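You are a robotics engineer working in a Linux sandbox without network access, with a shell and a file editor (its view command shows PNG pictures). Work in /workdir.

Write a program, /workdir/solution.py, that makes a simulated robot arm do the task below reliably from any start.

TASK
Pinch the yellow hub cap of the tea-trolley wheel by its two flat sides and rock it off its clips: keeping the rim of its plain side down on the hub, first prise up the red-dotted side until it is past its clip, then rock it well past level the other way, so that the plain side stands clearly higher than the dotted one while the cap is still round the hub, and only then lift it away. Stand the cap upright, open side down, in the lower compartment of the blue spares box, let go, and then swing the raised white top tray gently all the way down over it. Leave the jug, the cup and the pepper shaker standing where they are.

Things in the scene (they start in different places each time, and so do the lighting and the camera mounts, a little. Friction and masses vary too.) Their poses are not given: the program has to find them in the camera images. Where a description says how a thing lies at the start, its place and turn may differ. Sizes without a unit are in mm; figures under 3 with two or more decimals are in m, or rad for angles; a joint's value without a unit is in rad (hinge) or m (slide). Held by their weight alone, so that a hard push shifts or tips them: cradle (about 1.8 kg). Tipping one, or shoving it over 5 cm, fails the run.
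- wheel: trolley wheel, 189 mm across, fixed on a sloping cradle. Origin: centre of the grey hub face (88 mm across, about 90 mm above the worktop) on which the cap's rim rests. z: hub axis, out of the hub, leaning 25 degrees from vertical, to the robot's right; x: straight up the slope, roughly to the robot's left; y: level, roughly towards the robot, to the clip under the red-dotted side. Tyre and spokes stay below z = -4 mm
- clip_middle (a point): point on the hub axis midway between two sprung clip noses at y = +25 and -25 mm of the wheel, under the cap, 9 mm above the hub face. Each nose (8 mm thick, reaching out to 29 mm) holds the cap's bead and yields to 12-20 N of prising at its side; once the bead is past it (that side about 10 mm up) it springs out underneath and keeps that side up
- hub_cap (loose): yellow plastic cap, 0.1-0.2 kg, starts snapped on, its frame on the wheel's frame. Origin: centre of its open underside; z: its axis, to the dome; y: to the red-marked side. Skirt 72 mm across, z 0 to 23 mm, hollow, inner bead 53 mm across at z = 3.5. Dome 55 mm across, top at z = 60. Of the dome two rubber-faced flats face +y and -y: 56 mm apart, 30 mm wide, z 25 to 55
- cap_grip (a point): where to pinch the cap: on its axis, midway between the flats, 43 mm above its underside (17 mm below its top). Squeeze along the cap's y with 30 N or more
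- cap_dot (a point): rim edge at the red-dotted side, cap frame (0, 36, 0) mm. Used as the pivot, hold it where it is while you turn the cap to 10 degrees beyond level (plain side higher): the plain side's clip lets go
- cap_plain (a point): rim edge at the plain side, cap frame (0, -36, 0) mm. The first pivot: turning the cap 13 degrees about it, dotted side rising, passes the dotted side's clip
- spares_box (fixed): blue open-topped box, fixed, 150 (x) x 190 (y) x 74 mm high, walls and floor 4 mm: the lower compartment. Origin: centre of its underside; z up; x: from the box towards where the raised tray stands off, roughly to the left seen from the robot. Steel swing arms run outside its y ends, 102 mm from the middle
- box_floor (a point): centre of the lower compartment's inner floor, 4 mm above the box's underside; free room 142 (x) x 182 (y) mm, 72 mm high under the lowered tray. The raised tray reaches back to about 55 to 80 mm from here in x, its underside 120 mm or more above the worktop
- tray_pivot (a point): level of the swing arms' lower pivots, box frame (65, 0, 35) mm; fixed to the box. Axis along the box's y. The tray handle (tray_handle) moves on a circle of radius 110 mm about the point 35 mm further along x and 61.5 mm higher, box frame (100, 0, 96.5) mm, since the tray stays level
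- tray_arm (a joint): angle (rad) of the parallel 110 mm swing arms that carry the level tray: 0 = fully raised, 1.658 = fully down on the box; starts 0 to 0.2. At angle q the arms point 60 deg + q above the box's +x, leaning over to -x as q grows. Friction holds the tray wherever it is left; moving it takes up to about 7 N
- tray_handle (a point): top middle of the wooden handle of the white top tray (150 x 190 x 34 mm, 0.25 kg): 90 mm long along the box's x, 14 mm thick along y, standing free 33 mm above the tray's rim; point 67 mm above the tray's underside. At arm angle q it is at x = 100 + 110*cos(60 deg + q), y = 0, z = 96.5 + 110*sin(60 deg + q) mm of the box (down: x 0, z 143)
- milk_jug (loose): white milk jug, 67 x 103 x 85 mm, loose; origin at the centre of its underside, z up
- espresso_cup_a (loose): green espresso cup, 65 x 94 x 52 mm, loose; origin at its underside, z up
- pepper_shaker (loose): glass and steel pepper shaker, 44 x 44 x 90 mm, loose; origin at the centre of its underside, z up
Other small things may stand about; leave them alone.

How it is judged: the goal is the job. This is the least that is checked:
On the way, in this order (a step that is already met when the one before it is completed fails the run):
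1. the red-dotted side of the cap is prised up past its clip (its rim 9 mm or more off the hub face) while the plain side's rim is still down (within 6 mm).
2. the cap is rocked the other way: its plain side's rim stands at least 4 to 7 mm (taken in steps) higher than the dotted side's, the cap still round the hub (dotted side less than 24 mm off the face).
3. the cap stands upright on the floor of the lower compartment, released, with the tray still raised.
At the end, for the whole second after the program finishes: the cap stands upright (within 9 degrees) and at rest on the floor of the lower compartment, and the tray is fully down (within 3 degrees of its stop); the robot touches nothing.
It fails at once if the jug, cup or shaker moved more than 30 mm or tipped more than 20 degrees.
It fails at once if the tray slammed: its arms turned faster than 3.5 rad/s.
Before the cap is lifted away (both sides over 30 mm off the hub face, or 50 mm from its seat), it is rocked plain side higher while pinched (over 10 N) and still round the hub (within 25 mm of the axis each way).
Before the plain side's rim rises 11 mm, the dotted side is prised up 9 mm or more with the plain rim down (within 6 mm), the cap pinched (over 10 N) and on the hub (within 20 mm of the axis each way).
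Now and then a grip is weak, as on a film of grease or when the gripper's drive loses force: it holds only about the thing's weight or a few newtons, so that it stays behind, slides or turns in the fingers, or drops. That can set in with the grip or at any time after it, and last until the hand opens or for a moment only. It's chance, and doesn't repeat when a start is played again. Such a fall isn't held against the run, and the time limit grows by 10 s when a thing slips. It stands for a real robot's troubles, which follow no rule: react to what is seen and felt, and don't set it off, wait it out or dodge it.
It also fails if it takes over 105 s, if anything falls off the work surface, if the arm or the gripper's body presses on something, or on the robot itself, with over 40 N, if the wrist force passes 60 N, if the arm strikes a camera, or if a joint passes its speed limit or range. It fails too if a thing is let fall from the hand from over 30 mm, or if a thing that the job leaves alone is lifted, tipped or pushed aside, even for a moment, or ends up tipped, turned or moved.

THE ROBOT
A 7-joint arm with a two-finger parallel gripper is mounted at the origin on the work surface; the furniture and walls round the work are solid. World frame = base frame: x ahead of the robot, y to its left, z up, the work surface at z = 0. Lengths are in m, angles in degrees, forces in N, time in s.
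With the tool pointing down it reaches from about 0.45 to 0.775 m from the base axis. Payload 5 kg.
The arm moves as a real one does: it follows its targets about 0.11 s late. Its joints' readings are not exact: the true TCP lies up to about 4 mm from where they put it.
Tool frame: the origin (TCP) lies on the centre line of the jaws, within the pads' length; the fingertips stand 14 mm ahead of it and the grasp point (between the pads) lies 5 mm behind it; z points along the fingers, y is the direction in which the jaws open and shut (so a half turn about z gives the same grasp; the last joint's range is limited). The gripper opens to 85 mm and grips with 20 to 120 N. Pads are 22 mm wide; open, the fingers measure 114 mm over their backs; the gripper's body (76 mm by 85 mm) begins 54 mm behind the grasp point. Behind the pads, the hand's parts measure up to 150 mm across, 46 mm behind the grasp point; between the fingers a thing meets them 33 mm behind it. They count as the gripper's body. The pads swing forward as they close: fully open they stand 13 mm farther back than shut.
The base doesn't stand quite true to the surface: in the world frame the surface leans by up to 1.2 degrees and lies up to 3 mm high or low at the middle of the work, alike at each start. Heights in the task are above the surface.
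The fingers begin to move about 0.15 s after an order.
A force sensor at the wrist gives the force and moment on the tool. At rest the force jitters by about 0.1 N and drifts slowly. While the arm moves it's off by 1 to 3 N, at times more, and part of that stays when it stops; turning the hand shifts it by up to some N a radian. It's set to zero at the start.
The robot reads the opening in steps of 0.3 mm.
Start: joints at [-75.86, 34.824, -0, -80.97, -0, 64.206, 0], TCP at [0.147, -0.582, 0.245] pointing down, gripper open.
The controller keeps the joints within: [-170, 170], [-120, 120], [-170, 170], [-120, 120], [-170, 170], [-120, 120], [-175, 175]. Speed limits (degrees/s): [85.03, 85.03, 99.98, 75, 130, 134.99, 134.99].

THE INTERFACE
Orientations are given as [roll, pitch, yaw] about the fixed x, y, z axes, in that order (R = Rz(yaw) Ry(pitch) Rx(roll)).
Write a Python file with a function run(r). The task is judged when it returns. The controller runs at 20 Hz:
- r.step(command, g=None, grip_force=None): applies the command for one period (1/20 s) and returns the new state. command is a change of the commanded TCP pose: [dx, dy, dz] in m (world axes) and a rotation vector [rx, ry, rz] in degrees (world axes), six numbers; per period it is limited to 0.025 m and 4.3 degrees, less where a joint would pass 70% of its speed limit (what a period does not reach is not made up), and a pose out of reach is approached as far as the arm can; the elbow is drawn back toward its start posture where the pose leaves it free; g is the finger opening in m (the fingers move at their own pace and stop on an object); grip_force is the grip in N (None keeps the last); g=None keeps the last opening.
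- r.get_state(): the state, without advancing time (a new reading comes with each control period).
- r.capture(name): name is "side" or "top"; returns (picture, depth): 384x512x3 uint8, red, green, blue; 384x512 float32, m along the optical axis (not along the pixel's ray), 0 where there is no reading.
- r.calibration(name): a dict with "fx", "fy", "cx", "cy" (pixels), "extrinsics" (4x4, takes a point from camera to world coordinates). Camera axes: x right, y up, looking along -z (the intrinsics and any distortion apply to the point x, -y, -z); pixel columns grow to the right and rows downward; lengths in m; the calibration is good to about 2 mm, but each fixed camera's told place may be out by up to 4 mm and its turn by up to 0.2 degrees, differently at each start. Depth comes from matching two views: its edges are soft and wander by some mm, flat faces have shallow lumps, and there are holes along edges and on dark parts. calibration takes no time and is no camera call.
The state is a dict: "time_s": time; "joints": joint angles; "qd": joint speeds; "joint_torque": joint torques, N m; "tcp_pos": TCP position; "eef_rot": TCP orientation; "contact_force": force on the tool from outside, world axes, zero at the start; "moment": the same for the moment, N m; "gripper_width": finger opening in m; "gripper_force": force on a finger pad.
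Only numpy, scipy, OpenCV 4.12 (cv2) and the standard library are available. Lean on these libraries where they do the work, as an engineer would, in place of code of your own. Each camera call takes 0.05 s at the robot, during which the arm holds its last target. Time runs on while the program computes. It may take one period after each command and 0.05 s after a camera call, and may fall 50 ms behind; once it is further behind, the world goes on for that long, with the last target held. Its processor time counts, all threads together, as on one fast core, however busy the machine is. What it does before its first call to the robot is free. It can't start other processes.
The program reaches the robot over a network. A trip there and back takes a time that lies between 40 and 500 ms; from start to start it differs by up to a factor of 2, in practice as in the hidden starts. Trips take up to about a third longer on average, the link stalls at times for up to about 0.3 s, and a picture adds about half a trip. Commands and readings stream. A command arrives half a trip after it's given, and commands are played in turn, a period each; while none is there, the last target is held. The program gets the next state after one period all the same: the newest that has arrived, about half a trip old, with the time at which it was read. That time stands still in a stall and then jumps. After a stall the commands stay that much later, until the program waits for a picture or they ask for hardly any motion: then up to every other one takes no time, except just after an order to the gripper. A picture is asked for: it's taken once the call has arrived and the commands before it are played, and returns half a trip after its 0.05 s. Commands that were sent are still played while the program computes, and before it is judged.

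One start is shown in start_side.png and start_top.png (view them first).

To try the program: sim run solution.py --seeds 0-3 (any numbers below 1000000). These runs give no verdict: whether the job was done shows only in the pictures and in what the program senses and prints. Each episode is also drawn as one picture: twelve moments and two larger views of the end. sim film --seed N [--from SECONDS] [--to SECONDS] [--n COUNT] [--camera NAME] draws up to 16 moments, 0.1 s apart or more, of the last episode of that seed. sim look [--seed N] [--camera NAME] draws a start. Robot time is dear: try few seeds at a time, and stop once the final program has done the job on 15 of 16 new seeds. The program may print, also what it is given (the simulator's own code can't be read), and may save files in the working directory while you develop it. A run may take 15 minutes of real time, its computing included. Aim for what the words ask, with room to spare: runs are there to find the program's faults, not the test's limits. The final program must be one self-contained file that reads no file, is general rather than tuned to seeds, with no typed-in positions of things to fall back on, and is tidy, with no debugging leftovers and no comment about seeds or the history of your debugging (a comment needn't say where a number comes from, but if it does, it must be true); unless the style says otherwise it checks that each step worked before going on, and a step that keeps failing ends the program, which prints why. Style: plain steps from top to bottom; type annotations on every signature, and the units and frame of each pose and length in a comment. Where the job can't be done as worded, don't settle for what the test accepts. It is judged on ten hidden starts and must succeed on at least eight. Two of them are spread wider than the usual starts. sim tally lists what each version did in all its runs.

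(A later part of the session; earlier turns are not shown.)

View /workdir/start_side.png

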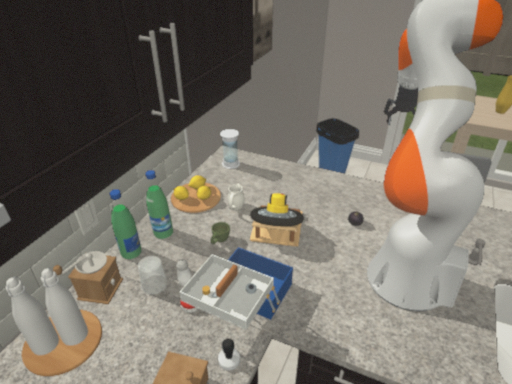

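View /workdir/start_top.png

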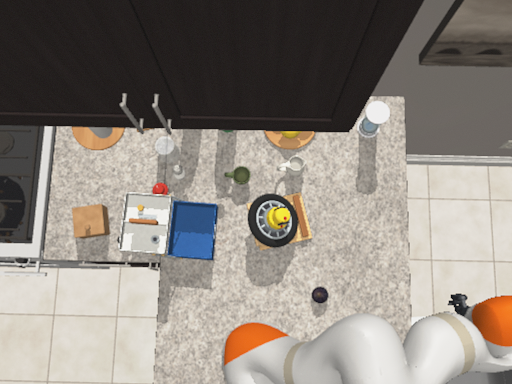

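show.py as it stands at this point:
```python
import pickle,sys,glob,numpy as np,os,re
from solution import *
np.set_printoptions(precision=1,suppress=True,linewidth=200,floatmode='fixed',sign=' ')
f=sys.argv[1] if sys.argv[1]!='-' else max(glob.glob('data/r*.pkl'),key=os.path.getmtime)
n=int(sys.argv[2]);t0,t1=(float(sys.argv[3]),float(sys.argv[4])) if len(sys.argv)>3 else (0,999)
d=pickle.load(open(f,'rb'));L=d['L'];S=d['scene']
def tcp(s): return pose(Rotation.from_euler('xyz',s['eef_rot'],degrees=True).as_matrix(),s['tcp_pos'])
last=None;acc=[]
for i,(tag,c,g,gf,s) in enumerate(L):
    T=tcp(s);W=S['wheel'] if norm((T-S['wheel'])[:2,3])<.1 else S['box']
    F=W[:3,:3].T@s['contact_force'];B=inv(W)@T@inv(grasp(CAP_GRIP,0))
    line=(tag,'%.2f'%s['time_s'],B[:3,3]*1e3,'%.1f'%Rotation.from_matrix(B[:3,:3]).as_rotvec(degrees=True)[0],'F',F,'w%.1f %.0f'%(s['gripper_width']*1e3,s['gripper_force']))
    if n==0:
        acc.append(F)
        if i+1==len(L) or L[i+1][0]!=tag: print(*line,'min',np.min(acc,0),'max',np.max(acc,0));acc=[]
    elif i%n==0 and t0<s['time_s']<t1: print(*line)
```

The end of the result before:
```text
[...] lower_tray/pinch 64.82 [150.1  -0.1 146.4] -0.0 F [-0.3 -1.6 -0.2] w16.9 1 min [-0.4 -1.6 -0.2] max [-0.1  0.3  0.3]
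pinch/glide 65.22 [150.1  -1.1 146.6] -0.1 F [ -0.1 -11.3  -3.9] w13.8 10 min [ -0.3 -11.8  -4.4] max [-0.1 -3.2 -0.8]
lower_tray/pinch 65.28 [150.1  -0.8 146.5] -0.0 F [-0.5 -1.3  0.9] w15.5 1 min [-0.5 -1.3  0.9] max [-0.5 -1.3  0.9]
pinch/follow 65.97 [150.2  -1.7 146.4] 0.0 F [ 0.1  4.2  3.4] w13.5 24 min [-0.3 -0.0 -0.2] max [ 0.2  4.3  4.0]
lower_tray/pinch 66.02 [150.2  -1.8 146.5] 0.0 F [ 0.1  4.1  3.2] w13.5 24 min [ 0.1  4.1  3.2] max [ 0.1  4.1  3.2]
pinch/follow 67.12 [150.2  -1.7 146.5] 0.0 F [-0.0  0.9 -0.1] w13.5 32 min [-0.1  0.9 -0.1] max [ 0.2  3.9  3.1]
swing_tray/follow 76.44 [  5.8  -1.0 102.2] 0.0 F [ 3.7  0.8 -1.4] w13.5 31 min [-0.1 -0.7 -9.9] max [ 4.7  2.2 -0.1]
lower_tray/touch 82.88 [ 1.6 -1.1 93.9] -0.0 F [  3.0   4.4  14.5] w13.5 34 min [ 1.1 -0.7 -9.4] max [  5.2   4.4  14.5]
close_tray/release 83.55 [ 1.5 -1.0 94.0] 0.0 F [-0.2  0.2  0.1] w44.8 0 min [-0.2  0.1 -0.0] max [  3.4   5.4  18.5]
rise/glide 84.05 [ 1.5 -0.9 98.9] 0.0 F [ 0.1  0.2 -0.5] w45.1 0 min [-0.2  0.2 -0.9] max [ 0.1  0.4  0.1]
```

View /workdir/pics/film_13_1.png

```bash
cd /workdir; python3 show.py data/r231613.pkl 3 7 25 | cut -c1-120; echo; python3 show.py data/r231613.pkl 4 66 84; python3 show.py data/r229383.pkl 4 53 60
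```

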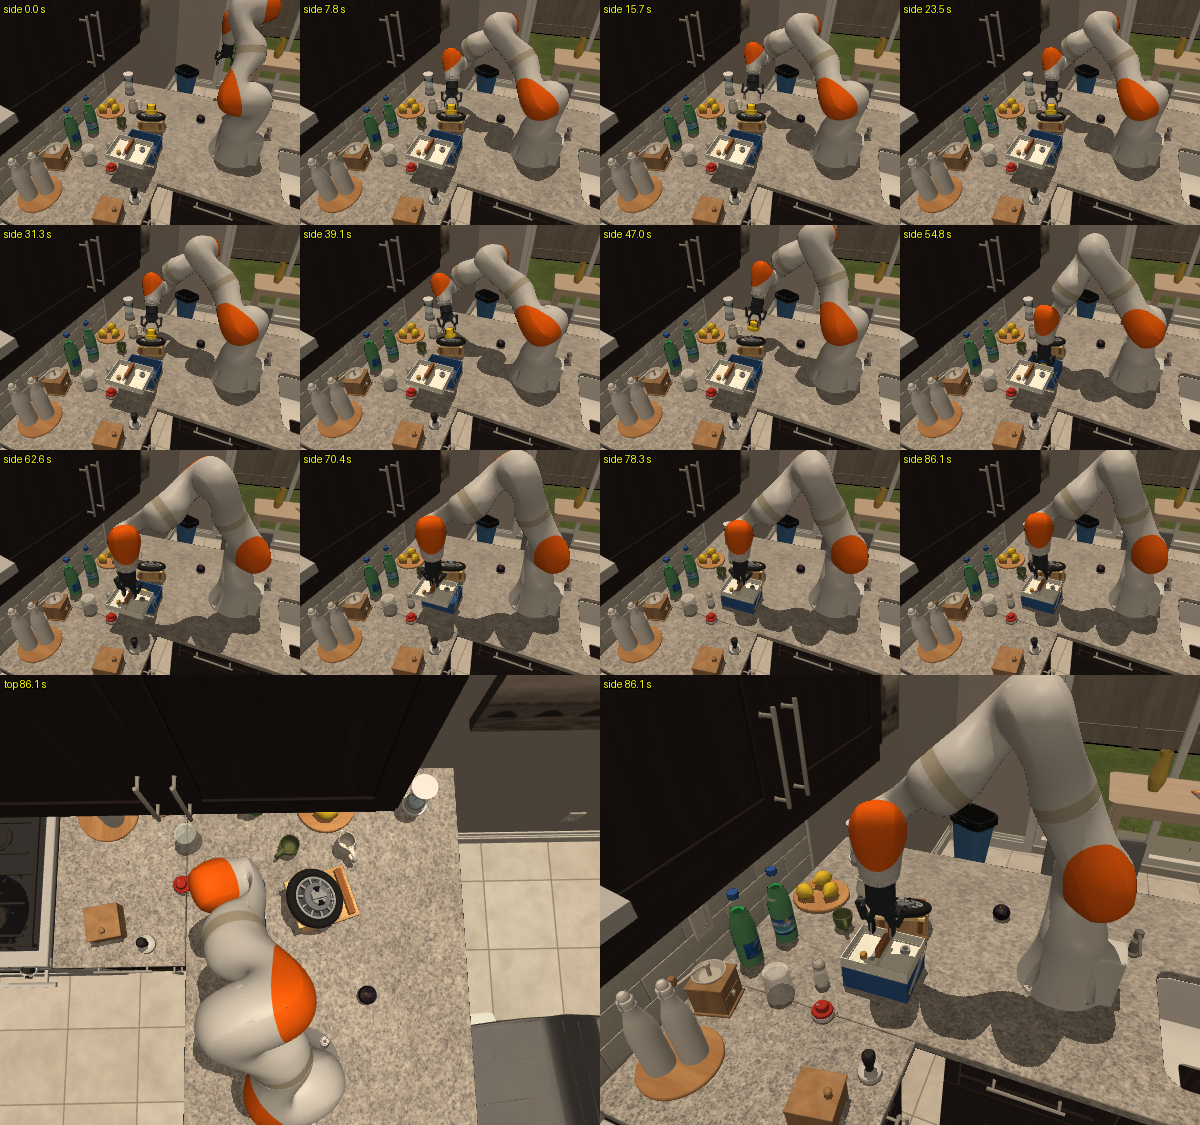

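```text
pinch_cap_/pinch 7.03 [ 11.6   0.0   4.4] -0.0 F [-0.9 -0.1 -1.0] w69.2 0
pinch_cap_/pinch 7.18 [ 11.6   0.0   4.4] 0.0 F [-1.0  0.0 -1.0] w68.0 0
pinch_cap_/pinch 7.34 [11.7 -0.0  4.4] -0.0 F [-0.8 -0.1 -1.0] w66.9 0
pinch_cap_/pinch 7.49 [ 11.7   0.0   4.4] 0.0 F [-1.0 -0.1 -1.1] w65.7 0
pinch_cap_/pinch 7.64 [ 11.6   0.0   4.4] 0.0 F [-1.0 -0.0 -1.0] w64.3 0
pinch_cap_/pinch 7.78 [ 11.7   0.0   4.4] 0.0 F [-1.0  0.0 -1.0] w63.1 0
pinch_cap_/pinch 7.94 [ 11.7   0.0   4.4] 0.0 F [-0.9 -0.1 -1.0] w62.0 0
pinch_cap_/pinch 8.07 [ 11.7   0.0   4.4] 0.0 F [-0.9 -0.1 -1.0] w60.8 0
pinch_cap_/pinch 8.23 [ 11.6   0.0   4.4] 0.0 F [-0.9 -0.1 -1.0] w59.7 0
pinch_cap_/pinch 8.39 [ 11.6   0.1   4.4] 0.0 F [-1.0 -0.1 -0.9] w58.5 0
pinch_cap_/pinch 8.54 [ 11.6   0.1   4.4] 0.0 F [-1.0  0.7 -0.3] w57.1 0
pinch_cap_/pinch 8.68 [ 11.6   0.1   4.4] 0.0 F [-1.0  1.6  1.9] w56.0 3
pinch/follow 8.82 [ 11.6   0.1   4.5] 0.0 F [-1.0  2.2  4.5] w55.7 20
pinch/follow 8.98 [ 11.6   0.0   4.6] 0.0 F [-1.6  0.4  0.2] w55.7 22
pinch/follow 9.13 [ 11.6   0.1   4.5] 0.0 F [-1.3  1.2  1.0] w55.7 22
pinch/follow 9.28 [ 11.6   0.1   4.5] 0.0 F [-1.5  0.7 -0.0] w55.7 22
pinch/follow 9.43 [ 11.6   0.1   4.5] -0.0 F [-1.4  0.3 -1.0] w55.7 20
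pinch/follow 9.58 [ 11.6   0.1   4.5] -0.0 F [-1.3  0.3 -1.1] w55.7 19
pinch/follow 9.73 [ 11.6   0.1   4.5] -0.0 F [-1.3  0.1 -1.2] w55.7 19
pinch/follow 9.88 [ 11.6   0.1   4.5] -0.0 F [-1.2  0.0 -1.3] w55.7 19
pinch/follow 10.03 [ 11.6   0.1   4.5] -0.0 F [-1.1  0.0 -1.3] w55.7 19
pinch/follow 10.18 [ 11.6   0.2   4.5] 0.0 F [-1.0  0.0 -1.2] w55.7 19
pinch/follow 10.33 [ 11.6   0.1   4.5] 0.0 F [-1.0  0.0 -1.2] w55.7 19
pinch/follow 10.47 [ 11.6   0.1   4.5] -0.0 F [-1.0  0.0 -1.2] w55.7 19
stow_cap/release 10.63 [ 11.5   0.1   4.5] -0.0 F [-0.9 -0.0 -1.2] w55.7 19
stow_cap/release 10.78 [ 11.6   0.1   4.5] -0.0 F [-0.9 -0.0 -1.2] w55.7 19
stow_cap/release 10.93 [ 11.6   0.1   4.5] 0.0 F [-1.0  0.1 -1.0] w55.7 19
stow_cap/release 11.07 [ 11.6   0.1   4.5] 0.0 F [-1.0 -0.1 -0.9] w66.3 0
stow_cap/release 11.24 [ 11.6   0.1   4.5] 0.0 F [-0.9 -0.1 -1.1] w85.0 0
find_cap/glide 11.38 [ 11.6   0.1   4.5] -0.0 F [-0.9 -0.2 -0.9] w85.0 0
find_cap/glide 11.53 [ 11.6   0.1   4.5] 0.0 F [-1.0 -0.1 -1.1] w85.0 0
find_cap/glide 11.68 [ 10.8   0.1   7.7] 0.0 F [-1.1  0.4 -2.0] w85.0 0
find_cap/glide 11.83 [  7.8   0.1  18.7] 0.0 F [-0.7 -0.1 -0.3] w85.0 0
find_cap/glide 11.98 [ 5.2 -0.0 28.0] -0.0 F [-1.7 -0.4  0.0] w85.0 0
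find_cap/glide 12.13 [  2.5   1.3  31.4] -0.2 F [-0.4 -1.0 -2.0] w85.0 0
find_cap/glide 12.28 [-6.6  6.3 38.7] -0.8 F [-0.2 -1.0 -2.1] w85.0 0
find_cap/glide 12.43 [-24.9  17.1  53.3] -2.2 F [-1.2 -0.7 -1.0] w85.0 0
find_cap/glide 12.59 [-316.3  -21.4  134.4] 2.7 F [ 0.8 -1.2 -1.2] w85.0 0
find_cap/glide 12.74 [-352.7  -10.8  142.7] 1.4 F [-1.6  0.8  0.1] w85.0 0
find_cap/glide 12.88 [-387.7    2.0  150.9] 0.2 F [-1.1 -0.4 -0.7] w85.0 0
find_cap/glide 13.03 [-421.6   17.3  159.0] -0.8 F [-1.0  1.2  0.1] w85.0 0
find_cap/glide 13.18 [-449.2   32.0  165.9] -1.5 F [-0.4  0.7  0.0] w85.0 0
pinch_cap_/glide 14.22 [-478.5   50.2  173.4] -2.2 F [-0.5  0.5 -0.9] w85.0 0
pinch_cap_/glide 14.38 [-478.5   50.1  173.4] -2.2 F [-0.7  0.9 -0.7] w85.0 0
pinch_cap_/glide 14.53 [-475.9   48.1  172.5] -2.2 F [-0.9  1.8 -0.5] w85.0 0
pinch_cap_/glide 14.68 [-464.4   39.3  168.2] -1.9 F [-1.3  0.6 -0.5] w85.0 0
pinch_cap_/glide 14.82 [-443.6   24.6  160.7] -1.4 F [-1.8  0.5 -0.6] w85.0 0
pinch_cap_/glide 14.97 [-415.3    6.8  151.0] -0.6 F [-1.3  0.5 -0.4] w85.0 0
pinch_cap_/glide 15.11 [-386.0   -9.0  141.3] 0.3 F [-1.6  0.3 -0.8] w85.0 0
pinch_cap_/glide 15.28 [-348.5  -25.9  129.4] 1.6 F [ 0.6 -0.1 -1.7] w85.0 0
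pinch_cap_/glide 15.43 [-318.7  -36.9  120.1] 2.8 F [-0.9 -0.7 -0.3] w85.0 0
pinch_cap_/glide 15.58 [-46.2   6.0  48.3] -1.9 F [-0.9 -0.4 -2.1] w85.0 0
pinch_cap_/glide 15.72 [-39.4   0.5  41.8] -1.4 F [-0.8 -0.9 -1.9] w85.0 0
pinch_cap_/glide 15.88 [-34.0  -0.5  39.8] -1.3 F [-2.5  0.1 -0.7] w85.0 0
pinch_cap_/glide 16.02 [-17.5  -1.1  36.2] -1.3 F [-1.0  0.1 -1.0] w85.0 0
pinch_cap_/glide 16.18 [ 1.6 -1.1 32.2] -1.3 F [ 1.1  0.4 -1.4] w85.0 0
pinch_cap_/glide 16.32 [10.5 -0.7 30.2] -1.3 F [ 0.0 -0.3 -1.0] w85.0 0
pinch_cap_/glide 16.48 [11.1 -0.7 27.6] -1.3 F [-1.0  0.2 -0.7] w85.0 0
pinch_cap_/glide 16.62 [11.0 -0.9 22.2] -1.3 F [-0.9 -0.2 -0.6] w85.0 0
pinch_cap_/glide 16.78 [10.7 -1.1 14.4] -1.3 F [-0.8 -0.1 -1.3] w85.0 0
pinch/settle 16.93 [10.5 -1.2  8.0] -1.3 F [-0.9 -0.4 -0.9] w85.0 0
pinch/settle 17.08 [10.4 -1.2  4.5] -1.3 F [-1.1 -0.0 -1.3] w85.0 0
pinch_cap_/pinch 17.23 [10.4 -1.2  4.1] -1.3 F [-0.9 -0.1 -1.1] w85.0 0
pinch_cap_/pinch 17.38 [10.3 -1.3  4.1] -1.3 F [-0.9 -0.1 -1.0] w85.0 0
pinch_cap_/pinch 17.53 [10.3 -1.3  4.1] -1.3 F [-0.9 -0.2 -0.9] w85.0 0
pinch_cap_/pinch 17.68 [10.3 -1.2  4.1] -1.3 F [-0.9 -0.0 -1.0] w74.9 0
pinch_cap_/pinch 17.81 [10.3 -1.2  4.1] -1.3 F [-0.9 -0.1 -0.9] w73.8 0
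pinch_cap_/pinch 17.98 [10.3 -1.3  4.1] -1.3 F [-0.9 -0.1 -0.9] w72.3 0
pinch_cap_/pinch 18.13 [10.3 -1.2  4.1] -1.3 F [-0.8 -0.1 -0.9] w71.2 0
pinch_cap_/pinch 18.28 [10.3 -1.2  4.1] -1.3 F [-0.8 -0.1 -0.8] w70.0 0
pinch_cap_/pinch 18.43 [10.3 -1.2  4.1] -1.3 F [-0.8 -0.1 -0.9] w68.9 0
pinch_cap_/pinch 18.57 [10.3 -1.2  4.1] -1.3 F [-0.8 -0.2 -1.0] w67.7 0
pinch_cap_/pinch 18.72 [10.3 -1.2  4.1] -1.3 F [-0.8 -0.2 -0.9] w66.3 0
pinch_cap_/pinch 18.87 [10.3 -1.3  4.1] -1.3 F [-0.9 -0.2 -0.8] w65.1 0
pinch_cap_/pinch 19.03 [10.3 -1.2  4.1] -1.3 F [-0.9 -0.0 -0.8] w64.0 0
pinch_cap_/pinch 19.17 [10.3 -1.3  4.1] -1.3 F [-0.9 -0.1 -0.9] w62.9 0
pinch_cap_/pinch 19.32 [10.3 -1.3  4.1] -1.3 F [-0.9 -0.1 -0.9] w61.7 0
pinch_cap_/pinch 19.48 [10.3 -1.2  4.1] -1.3 F [-0.8 -0.2 -1.0] w60.6 0
pinch_cap_/pinch 19.61 [10.3 -1.2  4.1] -1.3 F [-0.8 -0.1 -0.9] w59.4 0
pinch_cap_/pinch 19.77 [10.3 -1.3  4.1] -1.3 F [-0.9 -0.1 -1.0] w58.0 0
pinch_cap_/pinch 19.93 [10.3 -1.1  4.1] -1.3 F [-1.0  1.5  0.5] w56.8 1
pinch/glide 20.07 [10.3 -1.1  4.2] -1.3 F [-0.8  2.8  5.0] w56.0 13
pinch/glide 20.23 [10.2 -1.1  4.3] -1.3 F [-0.8  2.7  6.1] w55.7 20
pinch/glide 20.38 [10.3 -1.1  4.3] -1.3 F [-0.9  2.1  6.3] w55.7 20
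pinch/follow 20.52 [10.2 -0.9  4.3] -1.3 F [-0.8 -1.4  6.3] w55.7 20
pinch/follow 20.68 [10.2 -0.7  4.3] -1.3 F [-0.8 -2.1  6.4] w55.7 20
pinch/follow 20.82 [10.3 -0.7  4.3] -1.3 F [-0.8 -1.9  5.5] w55.7 20
pinch/follow 20.98 [10.2 -0.7  4.4] -1.3 F [-0.9 -1.7  4.2] w55.7 20
pinch/follow 21.12 [10.3 -0.6  4.3] -1.3 F [-1.1 -1.4  3.1] w55.7 20
pinch/follow 21.27 [10.3 -0.7  4.4] -1.3 F [-1.2 -1.2  2.1] w55.7 21
pinch/follow 21.43 [10.3 -0.7  4.5] -1.3 F [-1.2 -0.2  5.0] w55.1 52
pinch/follow 21.57 [10.3 -0.7  4.5] -1.3 F [-1.3 -0.1  4.8] w55.1 51
pinch/follow 21.73 [10.3 -0.7  4.5] -1.3 F [-1.4  0.1  4.4] w55.1 52
pinch/follow 21.88 [10.3 -0.6  4.5] -1.3 F [-1.5 -0.1  3.4] w55.1 52
pinch/follow 22.02 [10.3 -0.6  4.6] -1.3 F [-1.4 -0.1  2.5] w55.1 52
pinch/follow 22.18 [10.2 -0.7  4.6] -1.3 F [-1.6 -0.2  1.7] w55.1 52
prise_dott/follow 22.33 [10.3 -0.7  4.6] -1.3 F [-1.5 -0.2  1.0] w55.1 52
prise_dott/follow 22.48 [10.3 -0.7  4.6] -1.3 F [-1.5 -0.3  0.4] w55.1 52
prise_dott/follow 22.63 [10.3 -0.6  4.6] -1.3 F [-1.6 -0.2  0.2] w55.1 52
prise_dott/follow 22.76 [10.3 -0.6  4.6] -1.3 F [-1.5 -0.2 -0.4] w55.1 52
prise_dott/follow 22.93 [10.3 -0.6  4.5] -1.1 F [-1.3  0.0 -2.8] w55.1 53
prise_dott/follow 23.07 [10.3 -0.6  4.7] -1.0 F [-1.0  0.4 -2.7] w55.1 53
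prise_dott/follow 23.23 [10.3 -0.6  4.7] -0.7 F [-0.7  1.4 -3.2] w55.1 53
prise_dott/follow 23.38 [10.3 -0.6  4.9] -0.3 F [ 0.1  1.5 -2.0] w55.1 53
stow_cap/release 23.52 [10.4 -0.5  5.1] 0.1 F [-0.6  4.1 -1.8] w55.7 11
stow_cap/release 23.68 [10.3 -0.4  5.4] 0.5 F [-0.7  4.4 -1.5] w56.0 11
stow_cap/release 23.82 [10.3 -0.5  5.7] 1.0 F [-1.0  3.8 -1.3] w56.0 11
stow_cap/release 23.97 [10.3 -0.7  5.8] 1.0 F [-0.8 -0.5 -0.9] w66.6 0
stow_cap/release 24.13 [10.3 -0.8  5.8] 1.0 F [-1.0 -0.2 -0.9] w85.0 0
find_cap/glide 24.27 [10.3 -0.7  5.8] 1.0 F [-0.9 -0.2 -0.9] w85.0 0
find_cap/glide 24.43 [10.3 -0.7  5.8] 1.0 F [-1.0 -0.3 -1.2] w85.0 0
find_cap/glide 24.57 [ 9.6 -0.8  9.1] 1.1 F [-1.0  0.0 -2.1] w85.0 0
find_cap/glide 24.73 [ 7.0 -1.1 20.1] 1.0 F [-0.7 -0.8 -1.1] w85.0 0
find_cap/glide 24.88 [ 4.5 -1.2 29.7] 1.0 F [-1.1 -0.4 -0.3] w85.0 0

pinch/follow 66.12 [150.2  -1.8 146.5] 0.0 F [ 0.1  3.8  2.8] w13.5 24
pinch/follow 66.32 [150.2  -1.7 146.5] 0.0 F [ 0.1  3.0  2.3] w13.5 32
pinch/follow 66.53 [150.2  -1.7 146.5] 0.0 F [ 0.0  2.3  1.5] w13.5 32
pinch/follow 66.72 [150.2  -1.7 146.5] 0.0 F [ 0.1  1.7  0.8] w13.5 32
pinch/follow 66.92 [150.2  -1.6 146.5] 0.0 F [-0.1  1.0  0.3] w13.5 32
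pinch/follow 67.12 [150.2  -1.7 146.5] 0.0 F [-0.0  0.9 -0.1] w13.5 32
swing_tray/follow 67.32 [150.2  -1.6 146.5] 0.0 F [ 0.0  0.6 -0.2] w13.5 32
swing_tray/follow 67.52 [150.1  -1.6 146.6] -0.0 F [ 1.4  0.0 -1.8] w13.5 31
swing_tray/follow 67.72 [149.1  -1.6 147.1] -0.0 F [ 2.9 -0.7 -4.8] w13.5 31
swing_tray/follow 67.92 [146.6  -1.6 148.2] -0.0 F [ 2.6 -0.7 -4.5] w13.5 31
swing_tray/follow 68.12 [142.6  -1.6 150.0] 0.0 F [ 2.3 -0.6 -5.1] w13.5 31
swing_tray/follow 68.31 [137.5  -1.6 151.9] 0.0 F [ 2.3 -0.1 -6.3] w13.5 31
swing_tray/follow 68.53 [130.6  -1.5 154.0] 0.0 F [ 2.5 -0.1 -6.9] w13.5 31
swing_tray/follow 68.72 [123.6  -1.5 155.7] 0.0 F [ 1.8  0.2 -7.3] w13.5 30
swing_tray/follow 68.92 [116.5  -1.5 156.9] 0.0 F [ 2.4  0.3 -8.4] w13.5 30
swing_tray/follow 69.12 [109.2  -1.5 157.7] 0.0 F [ 3.0  0.4 -9.9] w13.5 30
swing_tray/follow 69.32 [102.3  -1.4 157.9] 0.0 F [ 3.0  1.0 -9.9] w13.5 30
swing_tray/follow 69.52 [ 96.4  -1.4 157.8] 0.0 F [ 3.8  1.3 -9.6] w13.5 30
swing_tray/follow 69.72 [ 91.5  -1.4 157.4] 0.0 F [ 3.9  1.1 -8.6] w13.5 30
swing_tray/follow 70.34 [ 86.3  -1.4 156.8] 0.0 F [ 3.3  1.6 -5.1] w13.5 31
swing_tray/follow 70.55 [ 86.3  -1.4 156.8] 0.0 F [ 3.4  1.6 -5.0] w13.5 31
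swing_tray/follow 70.75 [ 85.9  -1.4 156.7] 0.0 F [ 3.4  1.5 -4.3] w13.5 31
swing_tray/follow 70.95 [ 83.9  -1.4 156.4] 0.0 F [ 3.1  1.6 -3.5] w13.5 31
swing_tray/follow 71.14 [ 80.2  -1.4 155.8] 0.0 F [ 2.6  1.9 -3.3] w13.5 31
swing_tray/follow 71.34 [ 75.2  -1.4 154.6] 0.0 F [ 3.7  2.0 -3.7] w13.5 31
swing_tray/follow 71.54 [ 69.1  -1.3 153.0] 0.0 F [ 4.2  1.9 -4.4] w13.5 31
swing_tray/follow 71.74 [ 62.8  -1.3 150.8] 0.0 F [ 4.0  1.3 -4.8] w13.5 31
swing_tray/follow 71.95 [ 56.6  -1.3 148.3] 0.0 F [ 4.7  1.2 -5.0] w13.5 31
swing_tray/follow 72.14 [ 51.7  -1.2 146.0] 0.0 F [ 4.6  1.7 -5.2] w13.5 31
swing_tray/follow 72.34 [ 48.0  -1.2 144.0] 0.0 F [ 4.1  1.3 -4.7] w13.5 31
swing_tray/follow 72.96 [ 45.1  -1.2 142.3] 0.0 F [ 3.2  1.4 -3.2] w13.5 31
swing_tray/follow 73.17 [ 45.0  -1.2 142.2] 0.0 F [ 3.7  1.7 -2.6] w13.5 31
swing_tray/follow 73.38 [ 43.5  -1.2 141.3] 0.0 F [ 3.3  1.4 -2.2] w13.5 31
swing_tray/follow 73.57 [ 40.5  -1.2 139.4] 0.0 F [ 3.3  1.9 -1.5] w13.5 31
swing_tray/follow 73.69 [ 38.0  -1.2 137.7] 0.0 F [ 3.2  1.6 -1.7] w13.5 31
swing_tray/follow 73.96 [ 32.2  -1.1 133.3] 0.0 F [ 3.8  1.3 -3.3] w13.5 31
swing_tray/follow 74.16 [ 28.5  -1.1 130.2] 0.0 F [ 3.8  1.5 -2.2] w13.5 31
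swing_tray/follow 74.37 [ 24.4  -1.1 126.4] 0.0 F [ 4.4  1.7 -2.9] w13.5 31
swing_tray/follow 75.03 [ 19.8  -1.1 121.5] 0.0 F [ 3.7  1.1 -2.1] w13.5 31
swing_tray/follow 75.23 [ 19.7  -1.1 121.5] 0.0 F [ 3.5  1.1 -1.8] w13.5 31
swing_tray/follow 75.44 [ 19.2  -1.0 120.8] 0.0 F [ 3.8  1.4 -1.6] w13.5 31
swing_tray/follow 75.63 [ 17.3  -1.0 118.6] 0.0 F [ 3.6  1.0 -1.5] w13.5 31
swing_tray/follow 75.83 [ 14.5  -1.1 115.2] 0.0 F [ 3.6  1.0 -1.1] w13.5 31
swing_tray/follow 76.03 [ 11.2  -1.0 110.8] 0.0 F [ 3.4  1.5 -1.5] w13.5 31
swing_tray/follow 76.23 [  8.2  -1.0 106.2] 0.0 F [ 3.5  1.1 -1.1] w13.5 31
swing_tray/follow 76.44 [  5.8  -1.0 102.2] 0.0 F [ 3.7  0.8 -1.4] w13.5 31
lower_tray/touch 77.04 [ 4.1 -1.0 99.2] -0.0 F [ 2.9  0.6 -0.9] w13.5 31
lower_tray/touch 77.24 [  5.1  -0.9 101.1] 0.0 F [ 4.4 -0.2 -8.7] w13.5 30
lower_tray/touch 77.45 [  5.2  -1.0 101.1] -0.0 F [ 5.1  0.7 -2.1] w13.5 31
lower_tray/touch 77.64 [  5.0  -1.0 100.7] -0.0 F [ 4.7  0.8 -1.9] w13.5 31
lower_tray/touch 77.84 [  4.9  -1.0 100.6] -0.0 F [ 4.6  1.0 -1.7] w13.5 31
lower_tray/touch 78.05 [  4.7  -1.0 100.2] -0.0 F [ 4.3  0.9 -1.8] w13.5 31
lower_tray/touch 78.23 [  4.7  -1.0 100.1] -0.0 F [ 4.1  0.9 -1.6] w13.5 31
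lower_tray/touch 78.44 [ 4.4 -1.0 99.7] -0.0 F [ 3.9  0.9 -1.4] w13.5 31
lower_tray/touch 78.65 [ 4.3 -1.0 99.5] -0.0 F [ 3.8  0.9 -1.3] w13.5 31
lower_tray/touch 78.84 [ 4.2 -1.0 99.2] 0.0 F [ 3.6  1.0 -1.2] w13.5 31
lower_tray/touch 79.05 [ 4.0 -1.0 99.0] 0.0 F [ 3.5  1.0 -1.1] w13.5 31
lower_tray/touch 79.24 [ 3.9 -1.0 98.7] 0.0 F [ 3.2  1.0 -1.1] w13.5 31
lower_tray/touch 79.42 [ 3.8 -1.0 98.5] -0.0 F [ 3.3  0.9 -1.0] w13.5 31
lower_tray/touch 79.64 [ 3.7 -1.0 98.2] -0.0 F [ 2.9  0.9 -0.8] w13.5 31
lower_tray/touch 79.83 [ 3.5 -1.0 97.9] 0.0 F [ 2.7  0.9 -0.7] w13.5 31
lower_tray/touch 80.04 [ 3.4 -1.0 97.6] 0.0 F [ 2.7  1.0 -0.7] w13.5 31
lower_tray/touch 80.23 [ 3.3 -1.0 97.3] 0.0 F [ 2.7  1.0 -0.6] w13.5 31
lower_tray/touch 80.44 [ 3.1 -1.1 97.1] -0.0 F [ 2.5  1.1 -0.5] w13.5 31
lower_tray/touch 80.63 [ 3.0 -1.0 96.8] -0.0 F [ 2.2  1.0 -0.4] w13.5 31
lower_tray/touch 80.84 [ 2.8 -1.0 96.5] -0.0 F [ 2.2  1.0 -0.6] w13.5 31
lower_tray/touch 81.04 [ 2.7 -1.0 96.3] 0.0 F [ 1.9  0.9 -0.3] w13.5 32
lower_tray/touch 81.24 [ 2.5 -1.0 95.9] 0.0 F [ 1.5  1.0  0.0] w13.5 32
lower_tray/touch 81.42 [ 2.5 -1.0 95.7] 0.0 F [ 1.4  0.9  0.1] w13.5 32
lower_tray/touch 81.64 [ 2.2 -1.0 95.4] 0.0 F [ 1.5  0.9 -0.0] w13.5 32
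lower_tray/touch 81.83 [ 2.2 -1.0 95.2] -0.0 F [ 1.3  0.8  0.3] w13.5 32
lower_tray/touch 82.04 [ 2.0 -1.0 94.8] 0.0 F [ 1.3  0.9  0.1] w13.5 32
lower_tray/touch 82.25 [ 1.9 -1.0 94.6] -0.0 F [ 1.2  0.9  0.2] w13.5 32
lower_tray/touch 82.44 [ 1.8 -1.0 94.2] 0.0 F [ 1.4  1.1  0.5] w13.5 32
lower_tray/touch 82.64 [ 1.7 -1.1 94.1] -0.0 F [ 2.2  2.6  7.1] w13.5 32
lower_tray/touch 82.84 [ 1.6 -1.1 94.0] -0.0 F [  3.0   4.2  13.8] w13.5 33
close_tray/release 83.05 [ 1.6 -1.1 93.9] -0.0 F [  3.2   5.0  17.2] w13.5 34
close_tray/release 83.23 [ 1.7 -1.1 94.1] -0.0 F [ 2.4  3.3  6.8] w13.5 33
close_tray/release 83.44 [ 1.5 -1.0 94.0] 0.0 F [-0.1  0.3  0.2] w33.0 0
rise/glide 83.61 [ 1.5 -1.0 94.0] 0.0 F [-0.1  0.3 -0.0] w45.1 0
rise/glide 83.85 [ 1.5 -1.1 94.1] -0.0 F [-0.2  0.4  0.0] w45.1 0
swing_tray/follow 53.10 [  5.3  -0.2 106.7] 0.0 F [-2.7 -0.9  2.8] w13.5 34
lower_tray/touch 53.73 [  2.5  -0.2 102.0] 0.0 F [-2.3 -1.2  2.2] w13.5 34
lower_tray/touch 53.93 [  2.6  -0.1 102.3] 0.0 F [-2.4 -2.5 -7.5] w13.5 32
lower_tray/touch 54.12 [  3.5  -0.1 103.8] 0.0 F [ 0.2 -1.4 -4.6] w13.5 33
lower_tray/touch 54.33 [  3.3  -0.2 103.5] 0.0 F [-0.2 -0.7  0.8] w13.5 33
lower_tray/touch 54.52 [  3.2  -0.2 103.2] 0.0 F [-0.4 -0.6  1.1] w13.5 33
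lower_tray/touch 54.73 [  3.0  -0.2 102.8] 0.0 F [-0.9 -0.6  1.3] w13.5 33
lower_tray/touch 54.93 [  2.9  -0.1 102.5] 0.0 F [-1.1 -0.8  1.5] w13.5 33
lower_tray/touch 55.13 [  2.6  -0.2 102.2] 0.0 F [-1.7 -0.7  1.6] w13.5 33
lower_tray/touch 55.33 [  2.5  -0.2 101.9] 0.0 F [-2.0 -0.7  2.0] w13.5 34
lower_tray/touch 55.52 [  2.3  -0.1 101.5] 0.0 F [-2.1 -0.6  2.0] w13.5 34
lower_tray/touch 55.73 [  2.2  -0.2 101.2] 0.0 F [-2.5 -0.8  1.9] w13.5 34
lower_tray/touch 55.93 [  2.0  -0.1 100.9] 0.0 F [-2.8 -0.7  2.3] w13.5 34
lower_tray/touch 56.13 [  1.8  -0.2 100.5] 0.0 F [-3.2 -0.7  2.3] w13.5 34
lower_tray/touch 56.33 [  1.6  -0.2 100.2] 0.0 F [-3.3 -0.8  2.4] w13.5 34
lower_tray/touch 56.53 [ 1.4 -0.1 99.8] 0.0 F [-3.6 -0.9  2.4] w13.5 34
lower_tray/touch 56.73 [ 1.2 -0.1 99.5] 0.0 F [-4.0 -1.0  2.9] w13.5 34
lower_tray/touch 56.93 [ 1.0 -0.2 99.1] 0.0 F [-4.2 -0.9  2.7] w13.5 34
lower_tray/touch 57.13 [ 0.9 -0.2 98.7] 0.0 F [-4.2 -0.8  2.9] w13.5 34
lower_tray/touch 57.33 [ 0.7 -0.2 98.4] 0.0 F [-4.6 -1.0  3.0] w13.5 34
lower_tray/touch 57.53 [ 0.5 -0.1 98.0] 0.0 F [-4.7 -1.0  3.1] w13.5 34
lower_tray/touch 57.73 [ 0.3 -0.1 97.6] 0.0 F [-5.0 -1.1  3.1] w13.5 34
lower_tray/touch 57.92 [ 0.2 -0.2 97.3] 0.0 F [-5.2 -1.2  3.2] w13.5 34
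lower_tray/touch 58.13 [-0.1 -0.2 96.9] 0.0 F [-5.4 -1.4  3.3] w13.5 34
lower_tray/touch 58.33 [-0.2 -0.2 96.5] 0.0 F [-5.5 -1.4  3.5] w13.5 34
lower_tray/touch 58.52 [-0.4 -0.2 96.1] 0.0 F [-5.7 -1.3  3.4] w13.5 34
lower_tray/touch 58.73 [-0.6 -0.2 95.7] 0.0 F [-5.6 -1.4  3.4] w13.5 34
lower_tray/touch 58.93 [-0.8 -0.2 95.3] 0.0 F [-5.5 -1.5  3.2] w13.5 34
lower_tray/touch 59.12 [-0.9 -0.3 95.1] 0.0 F [-5.2  0.1 11.7] w13.5 35
lower_tray/touch 59.33 [-0.9 -0.3 94.9] -0.0 F [-5.0  2.2 21.1] w13.5 36
close_tray/release 59.53 [-0.9 -0.3 94.8] -0.0 F [-4.9  3.1 25.4] w13.5 37
close_tray/release 59.73 [-0.9 -0.2 95.0] 0.0 F [-4.4  0.9  9.2] w14.1 9
close_tray/release 59.92 [-0.7 -0.2 94.8] -0.0 F [-0.0 -1.2  0.2] w41.6 0
```

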